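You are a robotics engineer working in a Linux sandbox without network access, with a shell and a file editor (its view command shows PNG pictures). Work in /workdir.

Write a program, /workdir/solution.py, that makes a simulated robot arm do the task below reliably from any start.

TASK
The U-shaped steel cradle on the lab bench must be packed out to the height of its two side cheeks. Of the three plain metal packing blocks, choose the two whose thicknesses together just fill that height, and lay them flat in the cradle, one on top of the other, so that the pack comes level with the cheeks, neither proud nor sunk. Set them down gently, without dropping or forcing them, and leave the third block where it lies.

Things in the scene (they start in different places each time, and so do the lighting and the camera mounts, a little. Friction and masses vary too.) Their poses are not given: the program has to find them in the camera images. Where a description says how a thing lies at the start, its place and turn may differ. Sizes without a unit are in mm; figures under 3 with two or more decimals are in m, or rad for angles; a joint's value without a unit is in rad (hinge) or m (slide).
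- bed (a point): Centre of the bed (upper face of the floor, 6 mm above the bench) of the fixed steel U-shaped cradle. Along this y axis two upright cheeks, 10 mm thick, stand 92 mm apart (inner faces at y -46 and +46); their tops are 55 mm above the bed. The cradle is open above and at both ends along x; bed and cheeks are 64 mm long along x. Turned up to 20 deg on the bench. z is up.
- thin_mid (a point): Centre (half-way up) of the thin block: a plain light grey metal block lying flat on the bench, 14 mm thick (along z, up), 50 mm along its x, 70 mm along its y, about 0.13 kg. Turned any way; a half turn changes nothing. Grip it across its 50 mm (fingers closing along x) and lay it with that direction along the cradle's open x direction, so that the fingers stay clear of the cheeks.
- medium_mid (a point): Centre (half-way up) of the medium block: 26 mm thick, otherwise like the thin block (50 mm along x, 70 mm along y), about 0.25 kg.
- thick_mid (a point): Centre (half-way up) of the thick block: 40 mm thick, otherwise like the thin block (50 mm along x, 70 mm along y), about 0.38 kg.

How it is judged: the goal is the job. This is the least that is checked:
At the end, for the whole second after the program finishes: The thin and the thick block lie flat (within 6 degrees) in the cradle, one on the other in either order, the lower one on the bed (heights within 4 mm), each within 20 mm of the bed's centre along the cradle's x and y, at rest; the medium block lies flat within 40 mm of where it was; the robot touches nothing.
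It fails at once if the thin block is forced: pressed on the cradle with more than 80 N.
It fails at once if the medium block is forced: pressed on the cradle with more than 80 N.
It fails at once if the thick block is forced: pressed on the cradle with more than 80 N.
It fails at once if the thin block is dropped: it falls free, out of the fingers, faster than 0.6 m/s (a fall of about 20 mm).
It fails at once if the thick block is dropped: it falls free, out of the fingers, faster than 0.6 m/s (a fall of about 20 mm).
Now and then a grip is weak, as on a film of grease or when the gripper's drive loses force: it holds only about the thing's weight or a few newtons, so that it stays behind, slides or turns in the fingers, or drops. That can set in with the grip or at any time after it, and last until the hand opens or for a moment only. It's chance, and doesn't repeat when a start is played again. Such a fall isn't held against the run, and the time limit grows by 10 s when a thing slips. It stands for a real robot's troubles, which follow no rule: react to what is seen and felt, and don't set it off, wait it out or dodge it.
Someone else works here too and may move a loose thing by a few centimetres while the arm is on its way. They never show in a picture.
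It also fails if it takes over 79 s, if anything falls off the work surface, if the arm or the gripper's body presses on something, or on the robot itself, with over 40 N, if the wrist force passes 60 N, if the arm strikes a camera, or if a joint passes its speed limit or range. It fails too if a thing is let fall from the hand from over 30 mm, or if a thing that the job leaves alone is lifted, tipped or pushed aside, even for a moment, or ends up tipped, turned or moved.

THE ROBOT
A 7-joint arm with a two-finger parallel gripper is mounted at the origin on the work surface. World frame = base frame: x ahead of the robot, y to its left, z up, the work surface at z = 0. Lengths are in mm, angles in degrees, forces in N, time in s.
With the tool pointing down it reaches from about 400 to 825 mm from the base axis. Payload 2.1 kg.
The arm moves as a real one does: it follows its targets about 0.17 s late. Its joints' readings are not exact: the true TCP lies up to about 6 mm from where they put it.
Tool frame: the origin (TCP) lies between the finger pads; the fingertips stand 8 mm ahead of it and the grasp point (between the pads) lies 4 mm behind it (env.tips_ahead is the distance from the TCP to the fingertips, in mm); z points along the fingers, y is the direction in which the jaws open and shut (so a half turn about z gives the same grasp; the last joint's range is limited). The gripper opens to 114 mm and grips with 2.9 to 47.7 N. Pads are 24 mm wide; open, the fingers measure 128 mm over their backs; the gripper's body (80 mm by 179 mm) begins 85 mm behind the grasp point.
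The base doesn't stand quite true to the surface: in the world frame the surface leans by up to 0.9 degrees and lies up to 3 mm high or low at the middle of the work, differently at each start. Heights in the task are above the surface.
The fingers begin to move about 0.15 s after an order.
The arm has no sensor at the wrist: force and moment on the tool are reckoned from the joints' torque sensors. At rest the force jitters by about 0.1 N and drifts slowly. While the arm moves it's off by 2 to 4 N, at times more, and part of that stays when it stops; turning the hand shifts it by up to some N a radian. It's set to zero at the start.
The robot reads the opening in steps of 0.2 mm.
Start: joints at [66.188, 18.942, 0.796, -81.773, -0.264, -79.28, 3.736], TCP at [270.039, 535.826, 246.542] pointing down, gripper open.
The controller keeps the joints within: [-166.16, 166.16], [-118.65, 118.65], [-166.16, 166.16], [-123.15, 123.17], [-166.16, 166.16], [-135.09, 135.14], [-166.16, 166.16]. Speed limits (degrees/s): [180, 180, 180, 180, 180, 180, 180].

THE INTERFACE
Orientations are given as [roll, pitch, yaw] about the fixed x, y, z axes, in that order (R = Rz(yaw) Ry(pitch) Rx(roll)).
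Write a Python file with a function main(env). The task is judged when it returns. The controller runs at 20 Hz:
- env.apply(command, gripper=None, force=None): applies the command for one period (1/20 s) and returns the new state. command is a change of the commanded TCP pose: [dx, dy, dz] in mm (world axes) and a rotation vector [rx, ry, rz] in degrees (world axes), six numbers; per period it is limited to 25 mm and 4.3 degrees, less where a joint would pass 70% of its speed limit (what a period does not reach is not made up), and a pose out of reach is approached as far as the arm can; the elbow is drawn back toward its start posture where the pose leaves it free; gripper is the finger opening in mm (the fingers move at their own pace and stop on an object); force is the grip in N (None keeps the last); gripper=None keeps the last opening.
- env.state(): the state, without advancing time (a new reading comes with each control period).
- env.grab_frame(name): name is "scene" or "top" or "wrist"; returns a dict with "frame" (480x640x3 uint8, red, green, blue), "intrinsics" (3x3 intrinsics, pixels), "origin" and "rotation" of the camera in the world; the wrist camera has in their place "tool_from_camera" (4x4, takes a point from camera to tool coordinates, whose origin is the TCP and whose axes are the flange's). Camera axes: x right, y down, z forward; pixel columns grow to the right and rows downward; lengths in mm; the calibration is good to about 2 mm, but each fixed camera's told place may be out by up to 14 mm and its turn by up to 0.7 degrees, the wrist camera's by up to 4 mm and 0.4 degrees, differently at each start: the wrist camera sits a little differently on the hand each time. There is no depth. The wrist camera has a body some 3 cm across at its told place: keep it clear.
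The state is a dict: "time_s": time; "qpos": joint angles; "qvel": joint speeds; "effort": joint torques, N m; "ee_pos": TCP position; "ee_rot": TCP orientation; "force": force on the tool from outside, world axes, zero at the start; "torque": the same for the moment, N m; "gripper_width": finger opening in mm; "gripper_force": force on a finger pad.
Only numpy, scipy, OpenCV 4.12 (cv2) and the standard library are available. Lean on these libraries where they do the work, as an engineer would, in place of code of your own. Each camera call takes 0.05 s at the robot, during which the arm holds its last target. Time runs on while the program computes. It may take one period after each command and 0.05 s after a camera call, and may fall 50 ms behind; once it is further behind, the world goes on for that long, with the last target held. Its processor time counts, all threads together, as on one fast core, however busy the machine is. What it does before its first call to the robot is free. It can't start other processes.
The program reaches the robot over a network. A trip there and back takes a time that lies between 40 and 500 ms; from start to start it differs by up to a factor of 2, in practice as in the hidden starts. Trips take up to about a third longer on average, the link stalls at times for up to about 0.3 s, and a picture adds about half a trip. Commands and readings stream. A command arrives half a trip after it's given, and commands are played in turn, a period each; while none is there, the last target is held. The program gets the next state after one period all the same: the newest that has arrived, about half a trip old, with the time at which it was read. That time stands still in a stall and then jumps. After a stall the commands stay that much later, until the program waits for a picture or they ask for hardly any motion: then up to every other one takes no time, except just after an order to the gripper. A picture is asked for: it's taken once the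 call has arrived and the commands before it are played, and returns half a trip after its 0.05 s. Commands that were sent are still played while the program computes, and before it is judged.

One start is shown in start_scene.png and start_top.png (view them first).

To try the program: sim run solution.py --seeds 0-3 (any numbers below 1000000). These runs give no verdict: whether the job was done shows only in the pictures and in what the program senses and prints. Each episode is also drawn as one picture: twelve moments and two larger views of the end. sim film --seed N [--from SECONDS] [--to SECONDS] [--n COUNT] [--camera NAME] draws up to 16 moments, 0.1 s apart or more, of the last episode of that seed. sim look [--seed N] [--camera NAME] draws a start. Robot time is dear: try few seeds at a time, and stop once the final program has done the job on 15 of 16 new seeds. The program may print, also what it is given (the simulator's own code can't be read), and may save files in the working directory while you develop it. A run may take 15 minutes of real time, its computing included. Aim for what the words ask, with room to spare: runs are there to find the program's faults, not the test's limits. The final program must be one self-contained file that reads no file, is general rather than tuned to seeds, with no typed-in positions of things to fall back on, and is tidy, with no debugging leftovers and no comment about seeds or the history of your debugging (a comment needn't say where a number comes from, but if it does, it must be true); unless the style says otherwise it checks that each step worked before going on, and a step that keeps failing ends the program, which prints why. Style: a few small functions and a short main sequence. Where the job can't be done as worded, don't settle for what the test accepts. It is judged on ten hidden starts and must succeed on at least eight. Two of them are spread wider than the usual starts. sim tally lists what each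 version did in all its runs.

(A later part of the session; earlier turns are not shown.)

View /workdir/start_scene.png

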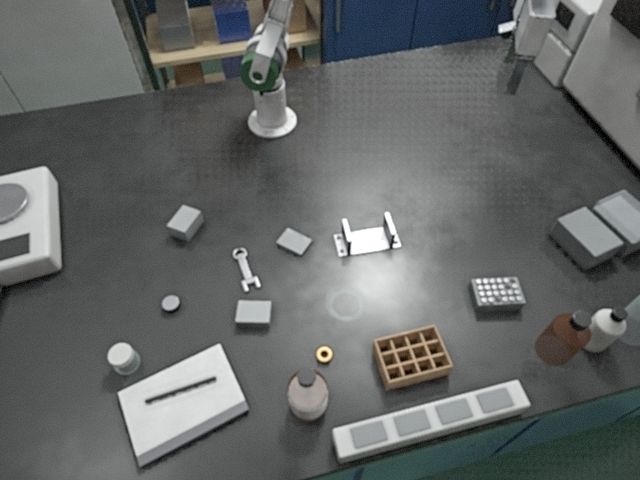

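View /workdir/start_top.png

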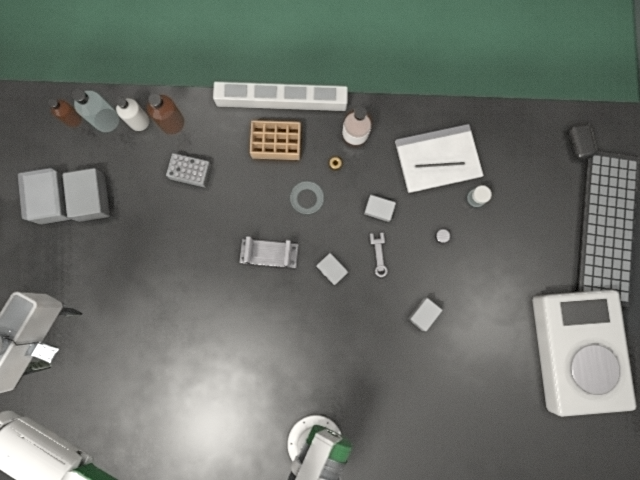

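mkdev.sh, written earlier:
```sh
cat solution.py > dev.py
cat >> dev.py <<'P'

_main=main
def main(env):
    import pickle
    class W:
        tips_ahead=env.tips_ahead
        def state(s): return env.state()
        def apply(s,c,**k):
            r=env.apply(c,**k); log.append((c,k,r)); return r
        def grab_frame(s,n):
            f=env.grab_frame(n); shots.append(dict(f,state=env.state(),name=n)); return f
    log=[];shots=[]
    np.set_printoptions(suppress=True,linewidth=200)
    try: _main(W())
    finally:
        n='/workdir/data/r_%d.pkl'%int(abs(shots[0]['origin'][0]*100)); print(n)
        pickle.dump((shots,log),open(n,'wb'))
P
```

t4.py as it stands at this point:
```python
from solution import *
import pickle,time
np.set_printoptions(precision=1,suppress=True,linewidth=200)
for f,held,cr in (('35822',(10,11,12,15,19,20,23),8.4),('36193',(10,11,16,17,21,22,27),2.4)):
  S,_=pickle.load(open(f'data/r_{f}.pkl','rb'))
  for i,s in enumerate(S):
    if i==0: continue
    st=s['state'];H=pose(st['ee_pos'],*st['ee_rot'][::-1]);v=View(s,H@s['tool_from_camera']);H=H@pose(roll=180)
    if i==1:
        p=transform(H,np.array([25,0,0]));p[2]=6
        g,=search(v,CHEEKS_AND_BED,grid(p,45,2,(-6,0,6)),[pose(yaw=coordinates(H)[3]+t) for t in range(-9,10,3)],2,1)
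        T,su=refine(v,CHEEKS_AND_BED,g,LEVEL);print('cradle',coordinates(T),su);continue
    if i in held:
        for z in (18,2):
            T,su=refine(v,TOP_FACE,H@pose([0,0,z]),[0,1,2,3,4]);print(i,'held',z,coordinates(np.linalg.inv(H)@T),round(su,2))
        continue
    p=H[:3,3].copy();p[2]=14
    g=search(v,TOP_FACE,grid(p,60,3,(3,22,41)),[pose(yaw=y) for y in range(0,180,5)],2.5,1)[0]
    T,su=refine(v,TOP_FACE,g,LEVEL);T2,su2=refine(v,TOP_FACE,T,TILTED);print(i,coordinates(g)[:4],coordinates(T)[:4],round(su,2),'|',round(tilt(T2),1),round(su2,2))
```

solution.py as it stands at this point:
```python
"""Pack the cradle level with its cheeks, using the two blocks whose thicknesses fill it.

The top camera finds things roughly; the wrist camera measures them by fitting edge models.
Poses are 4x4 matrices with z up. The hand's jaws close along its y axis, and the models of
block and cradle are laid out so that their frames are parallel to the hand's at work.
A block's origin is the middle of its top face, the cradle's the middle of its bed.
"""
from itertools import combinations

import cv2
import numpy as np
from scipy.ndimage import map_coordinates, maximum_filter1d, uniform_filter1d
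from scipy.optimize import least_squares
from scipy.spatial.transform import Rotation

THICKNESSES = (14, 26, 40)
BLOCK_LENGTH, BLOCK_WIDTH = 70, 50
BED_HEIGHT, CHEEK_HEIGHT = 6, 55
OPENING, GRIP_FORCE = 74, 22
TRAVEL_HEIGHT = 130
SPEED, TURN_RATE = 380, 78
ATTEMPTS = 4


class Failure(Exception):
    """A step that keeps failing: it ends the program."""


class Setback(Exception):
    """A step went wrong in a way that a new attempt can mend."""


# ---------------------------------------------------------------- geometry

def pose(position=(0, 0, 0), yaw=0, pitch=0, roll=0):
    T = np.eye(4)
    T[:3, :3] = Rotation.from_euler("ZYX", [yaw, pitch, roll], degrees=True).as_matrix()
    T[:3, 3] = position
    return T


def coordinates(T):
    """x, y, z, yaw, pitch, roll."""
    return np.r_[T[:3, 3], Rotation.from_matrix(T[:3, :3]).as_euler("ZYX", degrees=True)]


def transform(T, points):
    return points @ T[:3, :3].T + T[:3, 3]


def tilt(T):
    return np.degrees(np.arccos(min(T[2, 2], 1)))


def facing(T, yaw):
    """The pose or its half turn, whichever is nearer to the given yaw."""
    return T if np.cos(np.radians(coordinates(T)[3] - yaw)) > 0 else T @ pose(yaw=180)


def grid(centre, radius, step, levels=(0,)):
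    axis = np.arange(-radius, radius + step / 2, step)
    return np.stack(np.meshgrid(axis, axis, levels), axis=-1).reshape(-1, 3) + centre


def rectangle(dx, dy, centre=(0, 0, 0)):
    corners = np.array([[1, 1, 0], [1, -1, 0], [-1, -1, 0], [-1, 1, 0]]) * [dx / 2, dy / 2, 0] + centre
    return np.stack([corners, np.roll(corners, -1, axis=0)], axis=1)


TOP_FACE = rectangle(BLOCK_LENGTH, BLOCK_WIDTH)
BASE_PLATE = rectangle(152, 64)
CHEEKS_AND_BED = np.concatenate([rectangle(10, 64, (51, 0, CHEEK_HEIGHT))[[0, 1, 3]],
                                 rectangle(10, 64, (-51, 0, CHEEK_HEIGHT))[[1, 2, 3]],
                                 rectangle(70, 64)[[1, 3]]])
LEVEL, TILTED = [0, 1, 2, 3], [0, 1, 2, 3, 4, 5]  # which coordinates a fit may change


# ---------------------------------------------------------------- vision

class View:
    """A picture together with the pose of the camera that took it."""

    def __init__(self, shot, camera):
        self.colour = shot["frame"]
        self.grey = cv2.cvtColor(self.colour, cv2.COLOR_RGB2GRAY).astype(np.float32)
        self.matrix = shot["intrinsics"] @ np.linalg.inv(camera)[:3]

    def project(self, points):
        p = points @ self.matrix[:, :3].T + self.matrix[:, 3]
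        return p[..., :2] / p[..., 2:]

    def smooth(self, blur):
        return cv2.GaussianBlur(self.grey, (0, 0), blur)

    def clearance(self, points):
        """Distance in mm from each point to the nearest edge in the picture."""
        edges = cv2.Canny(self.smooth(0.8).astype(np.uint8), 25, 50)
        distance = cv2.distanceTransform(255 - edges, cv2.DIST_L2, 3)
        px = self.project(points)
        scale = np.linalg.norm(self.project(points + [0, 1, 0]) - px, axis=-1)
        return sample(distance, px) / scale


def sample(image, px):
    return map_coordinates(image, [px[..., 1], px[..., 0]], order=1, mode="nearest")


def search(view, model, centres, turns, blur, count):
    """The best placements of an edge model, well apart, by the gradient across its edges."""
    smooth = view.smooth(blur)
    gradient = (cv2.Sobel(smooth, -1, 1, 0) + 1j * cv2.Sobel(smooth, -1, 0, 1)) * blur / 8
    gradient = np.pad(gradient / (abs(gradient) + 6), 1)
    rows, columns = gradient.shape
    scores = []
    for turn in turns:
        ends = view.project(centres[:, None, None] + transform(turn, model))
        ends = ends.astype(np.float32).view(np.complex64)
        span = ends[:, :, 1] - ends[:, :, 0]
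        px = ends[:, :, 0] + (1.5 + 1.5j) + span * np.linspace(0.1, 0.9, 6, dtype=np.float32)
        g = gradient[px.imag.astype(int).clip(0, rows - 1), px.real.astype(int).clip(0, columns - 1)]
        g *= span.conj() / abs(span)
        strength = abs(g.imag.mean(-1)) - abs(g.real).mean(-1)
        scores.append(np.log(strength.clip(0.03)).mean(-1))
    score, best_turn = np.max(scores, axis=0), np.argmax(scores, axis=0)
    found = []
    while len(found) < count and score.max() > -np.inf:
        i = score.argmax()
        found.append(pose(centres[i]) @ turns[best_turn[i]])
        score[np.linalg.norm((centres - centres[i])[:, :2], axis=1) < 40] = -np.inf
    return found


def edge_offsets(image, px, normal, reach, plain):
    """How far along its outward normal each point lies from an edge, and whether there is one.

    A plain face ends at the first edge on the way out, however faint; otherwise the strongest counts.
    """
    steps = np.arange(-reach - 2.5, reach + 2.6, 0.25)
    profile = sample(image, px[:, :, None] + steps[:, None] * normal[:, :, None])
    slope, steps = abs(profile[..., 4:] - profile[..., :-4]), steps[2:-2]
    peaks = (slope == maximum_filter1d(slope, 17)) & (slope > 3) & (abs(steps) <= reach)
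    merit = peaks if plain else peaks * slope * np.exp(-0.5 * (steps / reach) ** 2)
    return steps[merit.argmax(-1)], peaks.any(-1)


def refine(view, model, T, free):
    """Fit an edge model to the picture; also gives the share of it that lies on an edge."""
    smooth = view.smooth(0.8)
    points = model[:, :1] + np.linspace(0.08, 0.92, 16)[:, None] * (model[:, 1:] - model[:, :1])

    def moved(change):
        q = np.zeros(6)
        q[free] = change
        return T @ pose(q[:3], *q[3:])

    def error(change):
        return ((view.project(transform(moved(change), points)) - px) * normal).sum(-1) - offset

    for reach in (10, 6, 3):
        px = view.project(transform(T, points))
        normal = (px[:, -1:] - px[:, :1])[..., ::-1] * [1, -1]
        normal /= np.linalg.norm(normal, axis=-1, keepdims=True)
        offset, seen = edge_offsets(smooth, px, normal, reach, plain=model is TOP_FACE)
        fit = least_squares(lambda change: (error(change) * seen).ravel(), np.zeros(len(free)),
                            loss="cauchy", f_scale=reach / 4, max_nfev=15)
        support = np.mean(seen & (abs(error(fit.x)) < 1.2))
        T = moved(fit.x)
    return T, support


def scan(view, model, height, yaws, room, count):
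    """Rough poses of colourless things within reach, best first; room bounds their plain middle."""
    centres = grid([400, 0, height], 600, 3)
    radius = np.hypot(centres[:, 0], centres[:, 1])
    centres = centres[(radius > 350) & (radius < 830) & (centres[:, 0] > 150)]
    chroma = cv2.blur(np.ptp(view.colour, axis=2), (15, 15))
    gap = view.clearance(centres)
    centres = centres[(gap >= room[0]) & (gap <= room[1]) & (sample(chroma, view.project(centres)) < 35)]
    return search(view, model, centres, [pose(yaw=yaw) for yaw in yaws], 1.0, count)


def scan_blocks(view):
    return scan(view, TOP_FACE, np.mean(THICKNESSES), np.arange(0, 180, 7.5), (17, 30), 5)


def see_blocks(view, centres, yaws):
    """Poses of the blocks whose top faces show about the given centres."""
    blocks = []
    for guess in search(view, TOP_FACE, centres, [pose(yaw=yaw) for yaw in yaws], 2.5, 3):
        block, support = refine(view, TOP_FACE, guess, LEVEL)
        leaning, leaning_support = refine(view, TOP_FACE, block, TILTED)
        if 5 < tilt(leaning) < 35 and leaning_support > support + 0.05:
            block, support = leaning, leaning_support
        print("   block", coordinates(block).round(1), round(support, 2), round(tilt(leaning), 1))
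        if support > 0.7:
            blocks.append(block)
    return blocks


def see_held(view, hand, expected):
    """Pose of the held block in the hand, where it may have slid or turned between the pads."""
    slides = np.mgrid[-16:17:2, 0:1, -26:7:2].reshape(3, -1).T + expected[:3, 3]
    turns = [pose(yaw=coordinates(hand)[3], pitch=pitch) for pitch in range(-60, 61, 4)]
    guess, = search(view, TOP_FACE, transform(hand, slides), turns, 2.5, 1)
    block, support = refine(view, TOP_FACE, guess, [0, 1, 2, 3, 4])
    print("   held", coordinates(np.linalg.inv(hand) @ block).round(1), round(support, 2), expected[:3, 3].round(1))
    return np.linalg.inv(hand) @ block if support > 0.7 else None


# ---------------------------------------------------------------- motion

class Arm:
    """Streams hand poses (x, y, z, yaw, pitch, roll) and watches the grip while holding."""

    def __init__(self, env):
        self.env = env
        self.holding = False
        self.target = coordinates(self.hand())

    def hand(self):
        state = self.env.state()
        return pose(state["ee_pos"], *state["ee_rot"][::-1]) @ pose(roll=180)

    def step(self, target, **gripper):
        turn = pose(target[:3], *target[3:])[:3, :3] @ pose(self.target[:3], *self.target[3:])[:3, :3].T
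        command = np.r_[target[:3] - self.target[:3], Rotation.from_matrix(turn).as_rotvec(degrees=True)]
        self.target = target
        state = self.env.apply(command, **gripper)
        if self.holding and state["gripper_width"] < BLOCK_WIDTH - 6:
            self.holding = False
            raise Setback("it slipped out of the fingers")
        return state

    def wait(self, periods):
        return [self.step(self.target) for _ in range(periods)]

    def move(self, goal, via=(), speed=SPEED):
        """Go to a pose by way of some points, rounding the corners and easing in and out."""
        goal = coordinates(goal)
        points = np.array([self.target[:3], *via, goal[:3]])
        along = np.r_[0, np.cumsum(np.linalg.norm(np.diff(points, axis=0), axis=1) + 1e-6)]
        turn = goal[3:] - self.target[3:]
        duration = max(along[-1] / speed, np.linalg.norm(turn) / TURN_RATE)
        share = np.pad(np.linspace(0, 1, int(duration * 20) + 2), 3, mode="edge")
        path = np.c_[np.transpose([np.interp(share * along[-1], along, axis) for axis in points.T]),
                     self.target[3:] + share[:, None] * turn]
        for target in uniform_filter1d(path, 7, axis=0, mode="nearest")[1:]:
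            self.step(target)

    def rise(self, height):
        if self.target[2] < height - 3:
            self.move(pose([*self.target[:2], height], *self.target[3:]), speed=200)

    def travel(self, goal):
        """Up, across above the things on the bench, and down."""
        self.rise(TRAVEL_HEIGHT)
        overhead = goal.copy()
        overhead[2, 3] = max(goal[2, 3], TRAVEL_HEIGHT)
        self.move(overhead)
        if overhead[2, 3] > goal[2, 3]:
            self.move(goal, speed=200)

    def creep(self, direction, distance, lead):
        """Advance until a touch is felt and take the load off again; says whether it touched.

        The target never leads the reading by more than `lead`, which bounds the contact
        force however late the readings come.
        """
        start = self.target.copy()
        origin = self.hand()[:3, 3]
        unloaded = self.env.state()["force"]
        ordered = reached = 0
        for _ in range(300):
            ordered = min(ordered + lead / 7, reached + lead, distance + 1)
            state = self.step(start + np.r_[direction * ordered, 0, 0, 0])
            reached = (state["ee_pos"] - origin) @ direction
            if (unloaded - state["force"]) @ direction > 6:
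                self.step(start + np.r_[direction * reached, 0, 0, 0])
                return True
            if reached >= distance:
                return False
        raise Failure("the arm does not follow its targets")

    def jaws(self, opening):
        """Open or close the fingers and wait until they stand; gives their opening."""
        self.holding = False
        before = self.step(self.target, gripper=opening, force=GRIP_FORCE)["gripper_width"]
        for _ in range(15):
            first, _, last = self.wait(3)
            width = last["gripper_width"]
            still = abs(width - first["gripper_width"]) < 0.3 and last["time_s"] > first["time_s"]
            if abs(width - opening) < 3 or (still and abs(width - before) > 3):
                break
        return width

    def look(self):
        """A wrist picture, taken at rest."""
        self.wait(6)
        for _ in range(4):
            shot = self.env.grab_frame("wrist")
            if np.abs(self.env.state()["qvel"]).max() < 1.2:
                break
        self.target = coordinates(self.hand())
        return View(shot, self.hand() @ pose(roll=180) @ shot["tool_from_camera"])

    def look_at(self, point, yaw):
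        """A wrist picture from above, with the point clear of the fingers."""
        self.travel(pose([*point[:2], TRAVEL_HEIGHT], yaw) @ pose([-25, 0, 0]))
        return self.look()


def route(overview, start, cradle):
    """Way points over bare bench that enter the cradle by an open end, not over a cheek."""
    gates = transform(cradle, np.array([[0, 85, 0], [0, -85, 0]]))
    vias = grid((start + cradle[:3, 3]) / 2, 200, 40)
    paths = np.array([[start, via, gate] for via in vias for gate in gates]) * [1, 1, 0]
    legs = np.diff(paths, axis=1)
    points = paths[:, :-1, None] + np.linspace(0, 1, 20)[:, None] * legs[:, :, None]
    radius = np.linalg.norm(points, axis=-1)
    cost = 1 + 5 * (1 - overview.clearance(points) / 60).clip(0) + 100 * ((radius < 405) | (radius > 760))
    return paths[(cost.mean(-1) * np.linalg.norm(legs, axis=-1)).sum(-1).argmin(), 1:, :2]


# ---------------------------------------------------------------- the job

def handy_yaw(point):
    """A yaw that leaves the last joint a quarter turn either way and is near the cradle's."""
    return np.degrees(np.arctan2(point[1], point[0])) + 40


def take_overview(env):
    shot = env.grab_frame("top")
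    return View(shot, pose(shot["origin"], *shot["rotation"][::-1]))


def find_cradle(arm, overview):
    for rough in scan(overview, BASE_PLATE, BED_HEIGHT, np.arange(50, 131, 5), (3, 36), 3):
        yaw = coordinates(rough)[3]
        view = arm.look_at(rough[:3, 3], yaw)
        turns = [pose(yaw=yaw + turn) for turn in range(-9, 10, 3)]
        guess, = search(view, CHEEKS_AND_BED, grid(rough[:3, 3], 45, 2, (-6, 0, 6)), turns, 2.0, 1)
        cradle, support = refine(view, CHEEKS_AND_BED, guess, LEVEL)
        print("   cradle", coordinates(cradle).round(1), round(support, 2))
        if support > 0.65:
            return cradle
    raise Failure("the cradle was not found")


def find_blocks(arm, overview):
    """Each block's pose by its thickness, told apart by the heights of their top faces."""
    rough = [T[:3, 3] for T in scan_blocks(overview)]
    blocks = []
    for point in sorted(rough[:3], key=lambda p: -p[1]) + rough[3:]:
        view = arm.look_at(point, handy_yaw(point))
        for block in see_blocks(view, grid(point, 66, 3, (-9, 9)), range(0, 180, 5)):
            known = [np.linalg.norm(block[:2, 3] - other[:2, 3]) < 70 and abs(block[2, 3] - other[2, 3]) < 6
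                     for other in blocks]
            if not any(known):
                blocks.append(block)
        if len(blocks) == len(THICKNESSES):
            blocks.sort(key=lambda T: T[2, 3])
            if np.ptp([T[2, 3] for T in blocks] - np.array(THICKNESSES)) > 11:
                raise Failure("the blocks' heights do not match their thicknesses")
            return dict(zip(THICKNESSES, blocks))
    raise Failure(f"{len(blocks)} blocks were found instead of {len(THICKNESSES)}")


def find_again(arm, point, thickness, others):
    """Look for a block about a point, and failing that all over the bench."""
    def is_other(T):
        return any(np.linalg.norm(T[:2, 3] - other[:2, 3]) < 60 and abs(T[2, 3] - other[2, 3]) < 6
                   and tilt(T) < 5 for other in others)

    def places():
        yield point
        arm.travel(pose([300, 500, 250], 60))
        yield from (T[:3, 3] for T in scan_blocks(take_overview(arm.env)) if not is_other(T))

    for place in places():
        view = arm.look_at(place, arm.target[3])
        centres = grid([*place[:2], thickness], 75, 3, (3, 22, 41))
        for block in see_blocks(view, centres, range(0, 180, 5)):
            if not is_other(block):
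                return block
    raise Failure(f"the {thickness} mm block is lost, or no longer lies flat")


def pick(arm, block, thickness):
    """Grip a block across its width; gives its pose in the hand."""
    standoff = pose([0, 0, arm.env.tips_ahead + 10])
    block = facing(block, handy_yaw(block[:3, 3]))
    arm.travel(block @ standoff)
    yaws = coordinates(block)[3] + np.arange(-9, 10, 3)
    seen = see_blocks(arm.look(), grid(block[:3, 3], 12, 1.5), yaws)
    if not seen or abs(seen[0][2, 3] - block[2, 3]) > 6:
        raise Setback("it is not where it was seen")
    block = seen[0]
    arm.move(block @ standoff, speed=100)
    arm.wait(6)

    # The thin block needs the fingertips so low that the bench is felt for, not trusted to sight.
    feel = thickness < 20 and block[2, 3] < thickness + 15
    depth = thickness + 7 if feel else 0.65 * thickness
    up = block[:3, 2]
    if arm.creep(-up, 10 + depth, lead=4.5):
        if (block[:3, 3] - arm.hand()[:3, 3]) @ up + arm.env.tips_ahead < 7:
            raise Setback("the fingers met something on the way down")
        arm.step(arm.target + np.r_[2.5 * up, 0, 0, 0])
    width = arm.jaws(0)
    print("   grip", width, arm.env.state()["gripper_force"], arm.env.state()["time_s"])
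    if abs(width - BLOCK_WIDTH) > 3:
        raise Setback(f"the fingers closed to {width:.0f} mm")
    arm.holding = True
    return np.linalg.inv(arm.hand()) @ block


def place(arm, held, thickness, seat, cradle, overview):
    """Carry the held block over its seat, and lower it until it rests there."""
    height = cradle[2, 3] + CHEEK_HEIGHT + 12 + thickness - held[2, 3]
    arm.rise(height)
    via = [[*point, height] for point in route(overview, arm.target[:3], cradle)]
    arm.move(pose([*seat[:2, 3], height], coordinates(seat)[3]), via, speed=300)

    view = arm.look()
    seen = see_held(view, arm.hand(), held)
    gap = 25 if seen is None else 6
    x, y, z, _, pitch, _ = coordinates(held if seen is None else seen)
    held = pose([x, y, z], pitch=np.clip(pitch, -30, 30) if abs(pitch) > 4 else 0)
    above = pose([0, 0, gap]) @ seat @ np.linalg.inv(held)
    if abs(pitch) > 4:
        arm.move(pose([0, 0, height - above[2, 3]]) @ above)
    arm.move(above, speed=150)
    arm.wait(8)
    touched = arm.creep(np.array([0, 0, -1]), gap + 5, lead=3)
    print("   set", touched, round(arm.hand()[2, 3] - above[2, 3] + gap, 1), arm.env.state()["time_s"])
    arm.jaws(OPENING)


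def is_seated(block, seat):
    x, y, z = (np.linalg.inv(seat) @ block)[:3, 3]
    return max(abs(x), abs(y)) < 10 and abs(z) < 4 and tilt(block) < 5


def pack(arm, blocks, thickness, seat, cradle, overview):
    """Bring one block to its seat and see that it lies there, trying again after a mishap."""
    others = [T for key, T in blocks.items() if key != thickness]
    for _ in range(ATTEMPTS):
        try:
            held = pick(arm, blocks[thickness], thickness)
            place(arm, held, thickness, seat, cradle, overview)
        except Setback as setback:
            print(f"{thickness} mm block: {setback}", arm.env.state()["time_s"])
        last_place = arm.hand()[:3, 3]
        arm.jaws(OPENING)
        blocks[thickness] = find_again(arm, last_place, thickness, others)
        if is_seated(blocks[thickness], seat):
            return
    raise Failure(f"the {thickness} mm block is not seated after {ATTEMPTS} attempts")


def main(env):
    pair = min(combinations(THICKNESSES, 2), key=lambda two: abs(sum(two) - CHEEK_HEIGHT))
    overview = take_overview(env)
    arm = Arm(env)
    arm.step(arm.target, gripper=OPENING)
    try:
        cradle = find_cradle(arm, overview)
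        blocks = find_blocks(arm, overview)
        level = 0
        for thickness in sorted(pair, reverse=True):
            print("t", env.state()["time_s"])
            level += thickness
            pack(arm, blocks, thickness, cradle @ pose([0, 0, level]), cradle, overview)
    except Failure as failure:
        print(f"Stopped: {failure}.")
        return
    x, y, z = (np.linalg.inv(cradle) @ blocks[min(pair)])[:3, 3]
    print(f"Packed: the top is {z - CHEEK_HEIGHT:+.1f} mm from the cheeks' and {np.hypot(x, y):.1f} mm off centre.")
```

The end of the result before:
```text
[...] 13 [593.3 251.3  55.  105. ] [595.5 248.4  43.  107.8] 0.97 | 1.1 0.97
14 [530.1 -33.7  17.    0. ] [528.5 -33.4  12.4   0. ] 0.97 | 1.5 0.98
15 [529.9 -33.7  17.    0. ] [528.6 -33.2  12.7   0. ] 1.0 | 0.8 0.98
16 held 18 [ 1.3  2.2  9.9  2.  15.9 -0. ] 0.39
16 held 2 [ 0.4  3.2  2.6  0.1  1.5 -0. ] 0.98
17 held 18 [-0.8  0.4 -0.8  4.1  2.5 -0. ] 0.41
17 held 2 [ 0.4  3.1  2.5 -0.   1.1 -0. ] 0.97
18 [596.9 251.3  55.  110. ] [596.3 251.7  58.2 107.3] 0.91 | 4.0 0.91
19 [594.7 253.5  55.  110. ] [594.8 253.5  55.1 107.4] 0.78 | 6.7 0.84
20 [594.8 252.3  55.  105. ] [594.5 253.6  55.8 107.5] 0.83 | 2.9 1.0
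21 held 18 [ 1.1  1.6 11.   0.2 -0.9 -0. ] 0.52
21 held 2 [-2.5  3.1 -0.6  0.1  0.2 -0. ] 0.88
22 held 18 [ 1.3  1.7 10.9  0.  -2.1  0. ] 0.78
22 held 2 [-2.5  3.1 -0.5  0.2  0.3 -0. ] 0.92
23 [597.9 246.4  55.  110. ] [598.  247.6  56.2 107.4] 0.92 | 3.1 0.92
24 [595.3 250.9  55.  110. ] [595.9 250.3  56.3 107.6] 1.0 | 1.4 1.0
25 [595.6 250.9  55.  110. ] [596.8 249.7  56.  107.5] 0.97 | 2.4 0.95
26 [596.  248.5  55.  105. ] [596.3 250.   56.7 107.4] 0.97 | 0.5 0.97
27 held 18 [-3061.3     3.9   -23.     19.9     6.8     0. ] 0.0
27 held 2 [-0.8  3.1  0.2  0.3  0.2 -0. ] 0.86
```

```bash
cd /workdir; python3 - <<'E'
s=open('solution.py').read()
def rep(a,b):
    global s
    assert s.count(a)==1,a
    s=s.replace(a,b)
def between(a,b,new):
    global s
    i=s.index(a);j=s.index(b,i);s=s[:i]+new+s[j:]
between('def coordinates','def transform','''def coordinates(T):
    """x, y, z, yaw, pitch, roll; the yaw wraps where the hand never turns to."""
    yaw, pitch, roll = Rotation.from_matrix(T[:3, :3]).as_euler("ZYX", degrees=True)
    return np.r_[T[:3, 3], (yaw + 110) % 360 - 110, pitch, roll]


''')
rep('def refine(view, model, T, free):','def refine(view, model, T, free, first_reach=10):')
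rep('for reach in (10, 6, 3):','for reach in (first_reach, min(first_reach, 6), 3):')
between('def see_blocks','# ---------------------------------------------------------------- motion','''def best_fit(fits):
    """The first convincing fit, failing that the best passable one, failing that None."""
    best, least = None, 0.72
    for T, support in fits:
        print("      fit", coordinates(T).round(1), round(support, 2))
        if support > 0.85:
            return T
        if support > least:
            best, least = T, support
    return best


def see_block(view, centres, yaws, unwanted=lambda T: False):
    """Pose of a block whose top face shows about the given centres, or None."""
    for guess in search(view, TOP_FACE, centres, [pose(yaw=yaw) for yaw in yaws], 2.5, 3):
        block = best_fit(refine(view, TOP_FACE, guess, free, reach) for free in (LEVEL, TILTED) for reach in (10, 5))
        if block is not None and tilt(block) < 35 and not unwanted(block):
            return block if tilt(block) > 6 else pose(block[:3, 3], coordinates(block)[3])
    return None


def see_held(view, hand, expected):
    """Pose of the held block in the hand, where it may have slid or turned between the pads."""
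    def guesses():
        yield hand @ expected
        slides = transform(hand @ expected, np.mgrid[-16:17:2, -4:5:2, -26:7:2].reshape(3, -1).T)
        for pitch in (0, 15, -15, 30, -30, 45, -45):
            turns = [pose(yaw=coordinates(hand)[3], pitch=pitch + turn) for turn in (-5, 0, 5)]
            yield from search(view, TOP_FACE, slides, turns, 2.5, 1)

    block = best_fit(refine(view, TOP_FACE, guess, [0, 1, 2, 3, 4]) for guess in guesses())
    return None if block is None else np.linalg.inv(hand) @ block


''')
rep('''        self.target = coordinates(self.hand())

    def hand''','''        self.home = self.hand()
        self.target = coordinates(self.home)

    def hand''')
between('    def creep','    def jaws','''    def creep(self, direction, distance, clear=0):
        """Advance until a touch is felt and take the load off again; says whether it touched.

        The target never leads the reading by more than a few mm, which bounds the contact force
        however late the readings come. It leads by more over the stretch expected to be clear.
        """
        start = self.target.copy()
        unloaded = self.env.state()["force"]
        ordered = reached = 0
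        for _ in range(300):
            lead = 6.5 if ordered < clear else 4
            ordered = max(ordered, min(ordered + lead / 9, reached + lead, distance))
            state = self.step(start + np.r_[direction * ordered, 0, 0, 0])
            reached = (state["ee_pos"] - start[:3]) @ direction
            if (unloaded - state["force"]) @ direction > 5:
                self.step(start + np.r_[direction * reached, 0, 0, 0])
                return True
            if reached > distance - 2:
                return False
        raise Failure("the arm does not follow its targets")

''')
rep('''        self.wait(6)
        for _ in range(4):''','''        self.wait(10)
        for _ in range(4):''')
rep('.max() < 1.2','.max() < 1.6')
rep('''    gates = transform''','''    if np.linalg.norm((start - cradle[:3, 3])[:2]) < 60:
        return []
    gates = transform''')
rep('point[0])) + 40','point[0])) + 55')
between('def find_blocks','def is_seated','''def same_block(a, b):
    """Whether two sightings are of one block, which may have been shifted in between."""
    return np.linalg.norm((a - b)[:2, 3]) < 60 and abs((a - b)[2, 3]) < 6 and tilt(a) < 6


def inspect(arm, point, yaw, heights, others):
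    """Measure from above a block near a point that is none of the others; None if there is none."""
    return see_block(arm.look_at(point, yaw), grid([*point[:2], 0], 75, 3, heights), range(0, 180, 5),
                     unwanted=lambda T: any(same_block(T, other) for other in others))


def find_blocks(arm, overview):
    """Each block's pose by its thickness, told apart by the heights of their top faces."""
    rough = [T[:3, 3] for T in scan_blocks(overview)]
    blocks = []
    for point in sorted(rough[:3], key=lambda p: -p[1]) + rough[3:]:
        block = inspect(arm, point, handy_yaw(point), (18, 36), blocks)
        if block is not None:
            blocks.append(block)
        if len(blocks) == len(THICKNESSES):
            blocks.sort(key=lambda T: T[2, 3])
            if np.ptp([T[2, 3] for T in blocks] - np.array(THICKNESSES)) > 12:
                raise Failure("the blocks' heights do not match their thicknesses")
            return dict(zip(THICKNESSES, blocks))
    raise Failure(f"{len(blocks)} blocks were found instead of {len(THICKNESSES)}")


def find_again(arm, point, thickness, others):
    """Look for a block about a point, and failing that all over the bench."""
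    def places():
        yield point
        arm.travel(arm.home)
        for T in scan_blocks(take_overview(arm.env)):
            if all(np.linalg.norm((T - other)[:2, 3]) > 35 for other in others):
                yield T[:3, 3]

    heights = np.arange(thickness + 3, BED_HEIGHT + CHEEK_HEIGHT + 8, 14)
    for place in places():
        block = inspect(arm, place, arm.target[3], heights, others)
        if block is not None:
            return block
    raise Failure(f"the {thickness} mm block is lost, or no longer lies on a large face")


def pick(arm, block, thickness):
    """Grip a block across its width; gives its pose in the hand."""
    gap = 9
    standoff = pose([0, 0, arm.env.tips_ahead + gap])
    block = facing(block, handy_yaw(block[:3, 3]))
    arm.travel(block @ standoff)
    block = see_block(arm.look(), grid(block[:3, 3], 12, 1.5), coordinates(block)[3] + np.arange(-9, 10, 3),
                      unwanted=lambda T: not abs(T - block)[2, 3] < 8)
    if block is None:
        raise Setback("it is not where it was seen")
    arm.move(block @ standoff, speed=100)

    # The thin block needs the fingertips so low that the bench is felt for, not trusted to sight.
    feel = thickness < 20 and block[2, 3] < thickness + 15
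    depth = thickness + 8 if feel else 0.65 * thickness
    up = block[:3, 2]
    if arm.creep(-up, gap + depth, clear=gap + thickness - 6):
        if (block - arm.hand())[:3, 3] @ up + arm.env.tips_ahead < thickness / 2:
            raise Setback("the fingers met something on the way down")
        arm.step(arm.target + np.r_[2.5 * up, 0, 0, 0])
    width = arm.jaws(0)
    print("   grip", width, arm.env.state()["gripper_force"], arm.env.state()["time_s"], (np.linalg.inv(arm.hand()) @ block)[:3, 3].round(1))
    if abs(width - BLOCK_WIDTH) > 3:
        raise Setback(f"the fingers closed to {width:.0f} mm")
    arm.holding = True
    return np.linalg.inv(arm.hand()) @ block


def place(arm, held, thickness, seat, cradle, overview):
    """Carry the held block over its seat, and lower it until it rests there."""
    height = cradle[2, 3] + CHEEK_HEIGHT + 12 + thickness - held[2, 3]
    arm.rise(height)
    via = [[*point, height] for point in route(overview, arm.target[:3], cradle)]
    arm.move(pose([*seat[:2, 3], height], coordinates(seat)[3]), via, speed=300)

    view = arm.look()
    seen = see_held(view, arm.hand(), held)
    gap = 25 if seen is None else 7
    x, y, z, _, pitch, _ = coordinates(held if seen is None else seen)
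    print("   held", seen is not None, np.round([x, y, z, pitch], 1))
    held = pose([x, y, z], pitch=np.clip(pitch, -30, 30) if abs(pitch) > 4 else 0)
    above = pose([0, 0, gap]) @ seat @ np.linalg.inv(held)
    if abs(pitch) > 4:
        arm.move(pose([0, 0, height - above[2, 3]]) @ above)
    arm.move(above, speed=150)
    arm.wait(8)
    touched = arm.creep(np.array([0, 0, -1]), gap + 7, clear=gap - 7)
    print("   set", touched, round(arm.hand()[2, 3] - above[2, 3] + gap, 1), arm.env.state()["time_s"])


''')
rep('abs(z) < 4 and tilt(block) < 5','abs(z) < 6 and tilt(block) < 6')
open('solution.py','w').write(s)
E
sh mkdev.sh; sim run dev.py --seeds 1-4
```

```text
seed 1: ran (45.65 s, 1.88 s of it while the program computed)
  peaks (forces smoothed over 0.04 s; joint_speed as a share of its limit): {'wrist_N': 12.75, 'joint_speed': 0.46}
  printed:
       cradle [597.9 248.7   2.5 107.3   0.    0. ] 0.92
          fit [527.1 -37.4  11.7   0.2   0.    0. ] 1.0
          fit [ 675.6 -114.7   37.2  161.6    0.     0. ] 1.0
          fit [ 451.1 -236.2   27.7  105.9    0.     0. ] 1.0
    t 10.0333
          fit [ 677.3 -109.7   36.5  -18.4    0.     0. ] 0.95
       grip 49.98 21.999620497226715 18.1417 [-0.4  0.9 16.5]
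          fit [595.1 248.6 112.4 107.3   1.5   0.2] 0.94
       held True [ 0.7  3.2 17.2  1.7]
       set True 2.0 24.3083
          fit [599.5 249.5  44.4 107.4   0.    0. ] 0.95
    t 27.3
          fit [528.5 -33.2  12.6  -0.1   0.    0. ] 0.92
       grip 49.776 21.997928023338318 35.0083 [0.1 0.1 1. ]
          fit [593.6 251.4  85.6 107.4   0.9   0.1] 0.94
       held True [1.2 3.2 1.5 1.1]
       set True -3.6 41.025
          fit [600.9 246.2  55.3 107.    0.    0. ] 0.98
    Packed: the top is -2.2 mm from the cheeks' and 3.9 mm off centre.
    /workdir/data/r_36193.pkl
seed 2: ran (41.42 s, 1.86 s of it while the program computed)
  peaks (forces smoothed over 0.04 s; joint_speed as a share of its limit): {'wrist_N': 12.27, 'joint_speed': 0.28}; upsets: ['thin was moved 19 mm at 6.1 s']
  printed:
       cradle [569.2 151.5   3.3  72.4   0.    0. ] 0.98
          fit [510.7 -55.5  36.5  60.5   0.    0. ] 1.0
          fit [ 566.2 -251.2   12.3   62.     0.     0. ] 1.0
          fit [ 452.2 -245.3   20.5   64.2    0.     0. ] 0.98
    t 9.5
          fit [510.9 -55.1  36.6  60.5   0.    0. ] 0.94
       grip 49.98 21.97604387998581 15.8417 [ 0.1 -0.2 18.1]
          fit [569.1 150.3 109.9  72.2  -1.8  -0. ] 0.92
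       held True [-1.  -0.4 17.8 -1.8]
       set True 1.4 21.2333
          fit [570.3 148.6  34.3  72.7   0.    0. ] 0.72
          fit [571.8 151.4  42.6  72.5   0.    0. ] 0.98
    t 24.2417
          fit [ 567.6 -253.8    7.9   61.9    0.     0. ] 1.0
       grip 49.776 21.997146606445312 31.2833 [-0.2 -0.7  1.1]
          fit [569.6 150.9  85.9  72.3  -0.6  -0.1] 0.98
       held True [-0.2 -0.5  1.8 -0.6]
       set True 0.6 37.0
          fit [570.8 151.4  55.8  72.4   0.    0. ] 0.98
    Packed: the top is -2.5 mm from the cheeks' and 1.6 mm off centre.
    /workdir/data/r_34908.pkl
seed 3: ran (42.62 s, 1.82 s of it while the program computed)
  peaks (forces smoothed over 0.04 s; joint_speed as a share of its limit): {'wrist_N': 12.72, 'joint_speed': 0.4}; upsets: ['thin was moved 25 mm at 4.5 s']
  printed:
       cradle [443.3 172.9   1.6  92.3   0.    0. ] 1.0
          fit [ 478.7 -108.    35.9   69.     0.     0. ] 0.97
          fit [ 642.4 -150.5   26.5  108.6    0.     0. ] 1.0
          fit [ 526.  -341.6   16.6    8.3    0.     0. ] 0.95
    t 9.9833
          fit [ 479.9 -109.2   36.1   68.9    0.     0. ] 0.81
          fit [ 479.9 -109.2   36.1   68.8    0.     0. ] 0.81
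          fit [ 479.6 -109.8   36.4   68.9   -2.3   -0.4] 0.94
       grip 49.98 21.967735290527344 16.35 [-0.   0.3 17.9]
          fit [443.8 174.1 109.4  92.6  -0.2  -0.1] 0.86
       held True [ 1.3  0.  18.3 -0.1]
       set True 1.9 22.0167
          fit [441.8 172.6  41.6  92.3   0.    0. ] 1.0
    t 24.925
          fit [ 524.9 -341.9   11.4    8.4    0.     0. ] 1.0
       grip 49.776 21.998009383678436 32.2917 [ 0.6 -0.7  5.3]
          fit [443.3 173.   83.   92.1  -0.2  -0.1] 0.91
       held True [ 0.3  0.   5.7 -0.2]
       set True 2.4 38.325
          fit [444.1 172.1  58.2  91.7   0.    0. ] 0.86
    Packed: the top is +1.6 mm from the cheeks' and 1.1 mm off centre.
    /workdir/data/r_36215.pkl
seed 4: ran (15.74 s, 2.23 s of it while the program computed)
  peaks (forces smoothed over 0.04 s; joint_speed as a share of its limit): {'wrist_N': 1.11, 'joint_speed': 0.27}
  printed:
       cradle [533.1 169.    2.7  72.6   0.    0. ] 0.94
          fit [514.6 131.1  23.  161.8   0.    0. ] 0.39
          fit [513.3 125.9  22.6 163.    0.    0. ] 0.5
          fit [514.5 129.1  26.9 167.3  11.  -14. ] 0.39
          fit [513.3 126.2  23.8 164.5   3.   -1.3] 0.52
          fit [538.1 180.1  37.5  72.4   0.    0. ] 0.58
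          fit [538.2 180.1  37.2  72.4   0.    0. ] 0.58
          fit [533.8 187.7  73.3  77.2 -27.7  -9.7] 0.7
          fit [540.3 179.3  33.6  72.1   1.5  13.9] 0.64
          fit [601.5 162.7 -30.5  73.9   0.    0. ] 0.28
          fit [594.4 172.7   1.9  72.3   0.    0. ] 0.28
          fit [596.9 168.1   3.9  77.  -18.4  -2. ] 0.31
          fit [590.8 173.5  22.6  75.1 -15.5 -21.8] 0.28
          fit [660.4 -75.8  38.6   6.3   0.    0. ] 1.0
          fit [ 528.1 -135.8   11.5   45.7    0.     0. ] 1.0
          fit [ 615.8 -456.3    6.6  107.2    0.     0. ] 0.22
          fit [ 618.5 -455.3   13.5  111.7    0.     0. ] 0.27
          fit [ 652.9 -445.9  202.7  106.    -1.1  -62. ] 0.08
          fit [ 610.  -444.6   -2.8  120.4   48.2   12.2] 0.27
          fit [ 678.8 -452.4   48.5  103.3    0.     0. ] 0.16
          fit [ 680.5 -450.1   32.   104.4    0.     0. ] 0.14
          fit [ 673.5 -434.5   76.2   91.9   69.     5.5] 0.27
          fit [ 677.7 -451.2   57.4  102.3   15.7   -7.3] 0.17
          fit [ 563.7 -495.9  -22.    35.8    0.     0. ] 0.11
          fit [ 566.8 -491.1   -4.3   33.8    0.     0. ] 0.2
          fit [ 587.4 -496.4   19.8   31.7    7.4   67.7] 0.2
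          fit [ 591.2 -484.1   58.5   26.     0.3   53.1] 0.2
          fit [ 332.  -638.2   40.9    5.1    0.     0. ] 0.7
          fit [ 332.  -638.2   40.9    5.1    0.     0. ] 0.7
          fit [ 333.5 -637.8   49.     5.2   -6.1   -0.1] 0.69
          fit [ 333.3 -637.8   48.2    5.2   -5.6    0. ] 0.7
          fit [ 341.8 -589.3  -22.4    5.9    0.     0. ] 0.5
          fit [ 350.1 -587.7    4.2    4.9    0.     0. ] 0.55
          fit [ 349.8 -588.2   -2.2    6.9  -38.5   -9.2] 0.41
          fit [ 351.3 -590.6   42.3    4.8    0.7   31.9] 0.58
          fit [ 269.3 -614.1   40.1   94.9    0.     0. ] 0.41
          fit [ 269.5 -614.1   40.4   94.8    0.     0. ] 0.41
          fit [ 297.9 -609.1   19.5   92.    -7.6  -95. ] 0.33
          fit [ 282.8 -614.6   54.1   93.6   -3.9  -29.3] 0.5
    Stopped: 2 blocks were found instead of 3.
    /workdir/data/r_37622.pkl
seed 1 drawn, picture: /workdir/pics/film_8_1.png
seed 2 drawn, picture: /workdir/pics/film_8_2.png
seed 3 drawn, picture: /workdir/pics/film_8_3.png
seed 4 drawn, picture: /workdir/pics/film_8_4.png
4 run
```

```bash
cd /workdir; cat > t5.py <<'E'
from solution import *
import pickle
A,_=pickle.load(open('data/r_37622.pkl','rb'));B,_=pickle.load(open('data/r_36215.pkl','rb'));C,_=pickle.load(open('data/r_34908.pkl','rb'))
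top=A[0];v=View(top,pose(top['origin'],*top['rotation'][::-1]))
print([coordinates(b).round() for b in scan_blocks(v)])
e=cv2.Canny(v.smooth(0.8).astype(np.uint8), 25, 50)
z=lambda a,f:cv2.resize(a,None,fx=f,fy=f,interpolation=cv2.INTER_NEAREST)
print([s['state']['time_s'] for s in B],[s['state']['time_s'] for s in C])
pick=lambda S,t:min(S,key=lambda s:abs(s['state']['time_s']-t))['frame'][100:300,230:430,::-1]
cv2.imwrite('m.png',np.vstack([np.hstack([z(top['frame'][170:370,220:420,::-1],4),z(cv2.cvtColor(e,8)[170:370,220:420],4)]),np.hstack([z(pick(B,9.8),4),z(pick(C,7.2),4)])]))
E
python3 t5.py
```

View /workdir/m.png

```text
[array([ 520., -126.,   27.,   45.,    0.,    0.]), array([655., -69.,  27.,   8.,   0.,   0.]), array([523., 171.,  27.,  68.,   0.,   0.]), array([ 613., -432.,   27.,  105.,    0.,    0.]), array([ 337., -600.,   27.,    8.,    0.,    0.])]
[0.2167, 3.0167, 5.1833, 5.4833, 7.225, 7.525, 9.4833, 9.7833, 12.55, 19.6167, 19.9167, 24.7417, 28.1917, 28.5, 36.125, 36.425, 40.8917] [0.2667, 3.2667, 5.3667, 7.2583, 7.6333, 9.3083, 11.9417, 18.9667, 24.025, 27.3333, 34.8417, 39.6417]
```

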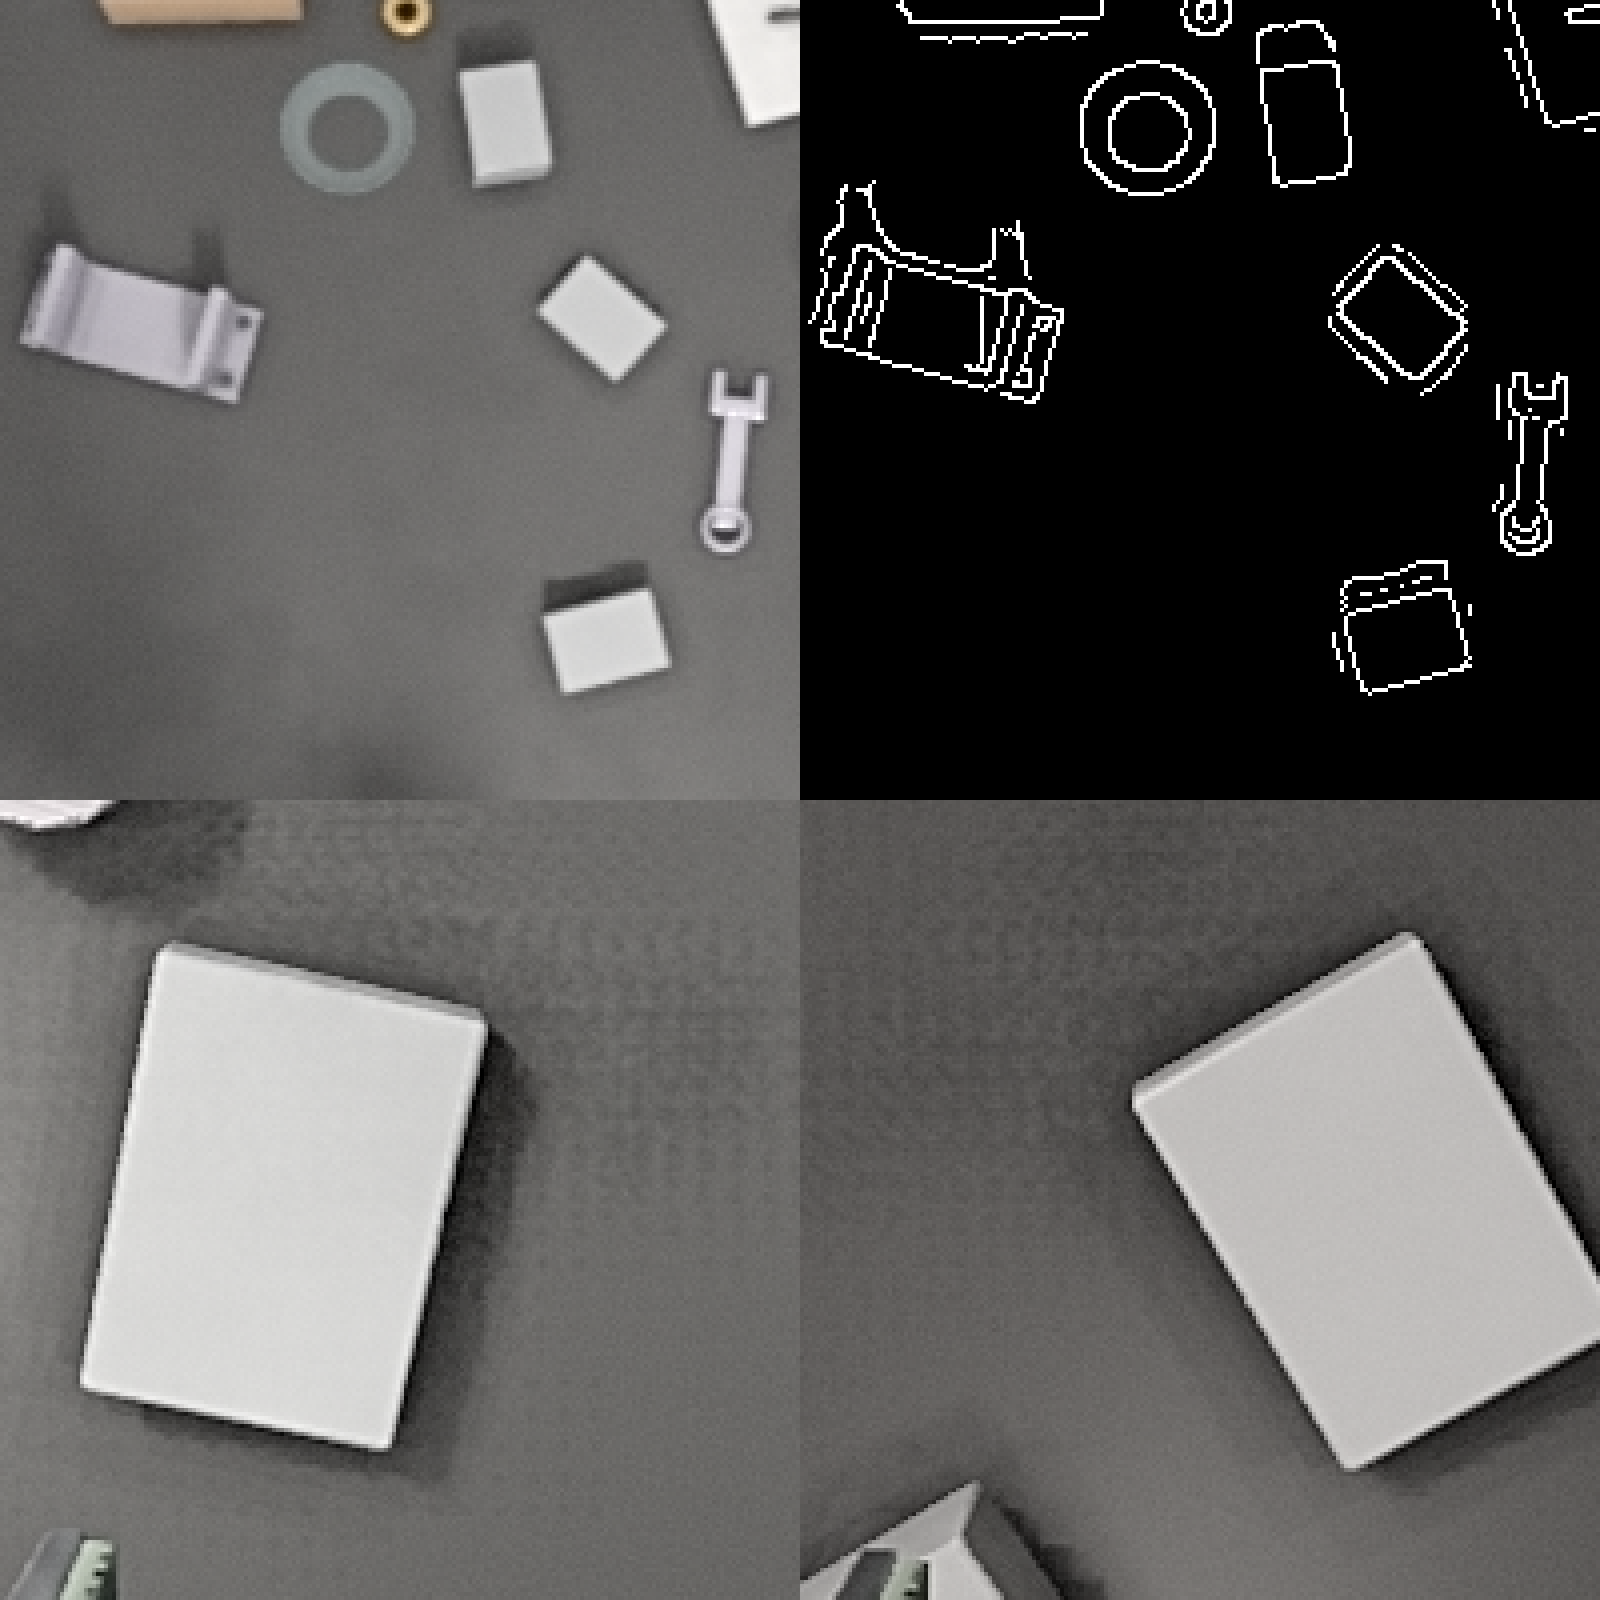

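```bash
cd /workdir; cat > t6.py <<'E'
import solution as so
from solution import *
import pickle,glob
np.set_printoptions(precision=1,suppress=True,linewidth=220)
A,_=pickle.load(open('data/r_37622.pkl','rb'));t=A[0]
r=pose(t['origin'],*t['rotation'][::-1])[:3,:3]@np.linalg.solve(t['intrinsics'],[371.5,330,1]);print(t['origin']+r*(27-t['origin'][2])/r[2])
def mk(ratio,w):
  def edge_offsets(image, px, normal, reach, plain):
    steps = np.arange(-reach - 3, reach + 3.1, 0.25)
    profile = sample(image, px[:, :, None] + steps[:, None] * normal[:, :, None])
    slope, steps = abs(profile[..., 4:] - profile[..., :-4]), steps[2:-2]
    peaks = (slope == maximum_filter1d(slope, w)) & (slope > np.maximum(3,ratio*maximum_filter1d(slope, 21))) & (abs(steps) <= reach)
    merit = peaks if plain else peaks * slope * np.exp(-0.5 * (steps / reach) ** 2)
    return steps[merit.argmax(-1)], peaks.any(-1)
  return edge_offsets
V=[(so.edge_offsets,.8),(mk(.35,7),.8),(mk(.35,7),.5),(mk(.25,7),.5),(mk(.45,7),.3)]
for f in ('36215','34908','35822','36193'):
  S,_=pickle.load(open(f'data/r_{f}.pkl','rb'))
  for i,s in enumerate(S[2:]):
    st=s['state']
    if st['gripper_width']<60: continue
    H=pose(st['ee_pos'],*st['ee_rot'][::-1]);v=View(s,H@s['tool_from_camera']);p=H[:3,3].copy();p[2]=14
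    g=search(v,TOP_FACE,grid(p,60,3,(3,22,41)),[pose(yaw=y) for y in range(0,180,5)],2.5,1)[0]
    out=[]
    for e,b in V:
        so.edge_offsets=e;v.smooth=lambda _,b=b:cv2.GaussianBlur(v.grey,(0,0),b)
        T,su=refine(v,TOP_FACE,g,LEVEL);out.append('%5.1f %.2f'%(T[2,3],su))
    print(f,i+2,g[:2,3].round(),int(H[2,3]),' | '.join(out))
E
python3 t6.py
```

```text
[ 313.1 -119.4   27. ]
36215 2 [ 482. -106.] 130  37.3 0.94 |  37.3 0.86 |  37.2 0.84 |  34.8 0.92 |  37.6 0.91
36215 3 [ 478. -106.] 130  35.9 0.97 |  35.5 0.86 |  35.7 0.86 |  35.5 0.84 |  36.0 0.89
36215 4 [ 642. -151.] 128  25.5 1.00 |  25.5 1.00 |  25.7 1.00 |  25.8 1.00 |  25.7 1.00
36215 5 [ 645. -149.] 129  26.4 1.00 |  26.4 1.00 |  26.6 1.00 |  26.7 1.00 |  26.7 1.00
36215 6 [ 527. -344.] 128  12.8 0.86 |  11.5 0.94 |  12.1 1.00 |  12.0 1.00 |  12.2 0.97
36215 7 [ 526. -342.] 130  16.7 0.98 |  12.0 1.00 |  12.2 1.00 |  12.2 1.00 |  12.3 1.00
36215 8 [ 481. -108.] 52  36.1 0.81 |  33.8 0.91 |  34.7 0.92 |  34.6 0.92 |  36.2 0.81
36215 11 [441. 176.] 129  41.4 1.00 |  41.4 1.00 |  41.5 0.98 |  41.5 0.98 |  41.6 0.98
36215 12 [ 528. -341.] 32  12.1 1.00 |  12.1 1.00 |  12.5 0.98 |  12.5 0.98 |  12.5 0.98
36215 13 [ 529. -341.] 33  11.5 1.00 |  11.4 1.00 |  11.7 1.00 |  11.7 1.00 |  11.9 1.00
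36215 16 [445. 171.] 130  58.2 0.86 |  57.4 1.00 |  57.5 1.00 |  57.5 1.00 |  57.5 1.00
34908 2 [510. -56.] 129  36.5 1.00 |  36.5 0.92 |  36.5 0.95 |  36.3 0.81 |  36.6 0.97
34908 3 [ 566. -254.] 129  12.3 1.00 |   7.4 0.95 |   7.2 0.92 |   7.0 0.88 |   7.5 0.91
34908 4 [ 565. -252.] 130  12.3 1.00 |   8.1 0.92 |   8.0 0.91 |   7.6 0.86 |   8.3 0.88
34908 5 [ 452. -245.] 129  20.6 0.98 |  20.5 0.89 |  20.3 0.89 |  17.4 0.97 |  20.4 0.92
34908 6 [511. -56.] 53  36.6 0.94 |  36.5 0.89 |  36.7 0.88 |  33.4 0.75 |  36.6 0.91
34908 8 [572. 150.] 129  34.2 0.72 |  42.6 0.98 |  34.2 0.73 |  34.2 0.73 |  34.6 0.72
34908 9 [ 568. -251.] 28   7.9 1.00 |   7.7 0.89 |   7.8 0.91 |   4.8 0.73 |   7.9 0.91
34908 11 [569. 153.] 129  55.7 0.98 |  55.7 0.94 |  55.6 0.94 |  53.4 0.91 |  55.6 0.94
35822 2 [495.   7.] 128  28.4 0.98 |  28.4 0.98 |  28.7 0.98 |  28.7 0.97 |  28.8 0.98
35822 3 [495.   4.] 128  28.5 0.98 |  28.5 1.00 |  28.6 1.00 |  28.6 1.00 |  28.8 1.00
35822 4 [ 591. -105.] 129  14.0 1.00 |  14.0 1.00 |  14.5 1.00 |  14.6 1.00 |  14.6 1.00
35822 5 [ 588. -109.] 129  14.7 1.00 |  14.7 1.00 |  14.8 1.00 |  14.8 1.00 |  15.0 1.00
35822 6 [ 496. -399.] 130  38.3 1.00 |  38.3 1.00 |  38.3 0.97 |  38.3 0.97 |  38.3 0.95
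35822 7 [ 493. -403.] 130  39.2 1.00 |  39.2 1.00 |  39.3 0.95 |  39.2 0.94 |  39.5 0.98
35822 8 [ 493. -403.] 56  38.9 1.00 |  38.2 0.84 |  38.0 0.75 |  37.6 0.84 |  36.3 0.69
35822 9 [ 493. -402.] 56  39.9 0.94 |  39.7 0.89 |  39.7 0.83 |  39.4 0.73 |  26.9 0.66
35822 13 [503. 277.] 130  48.0 0.98 |  48.1 1.00 |  48.4 0.92 |  48.4 0.91 |  48.5 0.89
35822 14 [503. 277.] 79  42.2 0.75 |  42.4 0.75 |  42.3 0.75 |  42.2 0.77 |  42.1 0.70
35822 16 [502. 277.] 129  48.5 0.86 |  40.9 0.69 |  41.0 0.75 |  40.5 0.78 |  41.0 0.75
35822 17 [502. 274.] 129  39.5 0.75 |  39.5 0.75 |  39.5 0.75 |  39.2 0.78 |  39.2 0.73
35822 18 [ 592. -106.] 32  14.3 1.00 |  14.3 1.00 |  14.4 1.00 |  14.4 0.98 |  14.4 0.98
35822 21 [503. 273.] 130  62.2 1.00 |  62.2 1.00 |  62.7 0.98 |  62.7 0.92 |  62.9 0.98
35822 22 [503. 273.] 89  62.2 0.77 |  61.9 0.84 |  62.0 0.81 |  61.8 0.83 |  62.1 0.80
35822 24 [504. 273.] 130  62.0 0.97 |  62.0 0.98 |  62.1 1.00 |  62.0 0.97 |  62.0 1.00
36193 2 [528. -37.] 129  11.7 1.00 |  11.7 1.00 |  12.0 1.00 |  12.0 1.00 |  12.1 1.00
36193 3 [528. -37.] 129  11.6 1.00 |  11.6 1.00 |  11.9 1.00 |  11.9 1.00 |  12.1 1.00
36193 4 [ 673. -114.] 129  36.9 1.00 |  36.9 1.00 |  37.3 1.00 |  37.2 0.98 |  37.5 1.00
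36193 5 [ 674. -114.] 129  37.2 1.00 |  37.2 1.00 |  37.6 0.98 |  37.7 0.98 |  37.8 0.98
36193 6 [ 453. -234.] 130  27.7 1.00 |  27.7 1.00 |  28.2 1.00 |  28.3 1.00 |  28.5 1.00
36193 7 [ 678. -109.] 52  36.5 0.95 |  36.4 0.92 |  36.4 0.91 |  36.1 0.89 |  36.4 0.91
36193 10 [601. 247.] 130  44.4 0.97 |  44.2 0.98 |  44.2 0.92 |  44.1 0.92 |  43.5 0.89
36193 11 [529. -34.] 26  12.7 0.92 |  12.4 0.94 |  12.0 0.89 |  11.9 0.88 |  11.8 0.91
36193 13 [600. 247.] 130  55.3 0.98 |  55.1 0.98 |  54.9 0.95 |  54.9 0.92 |  54.8 0.92
```

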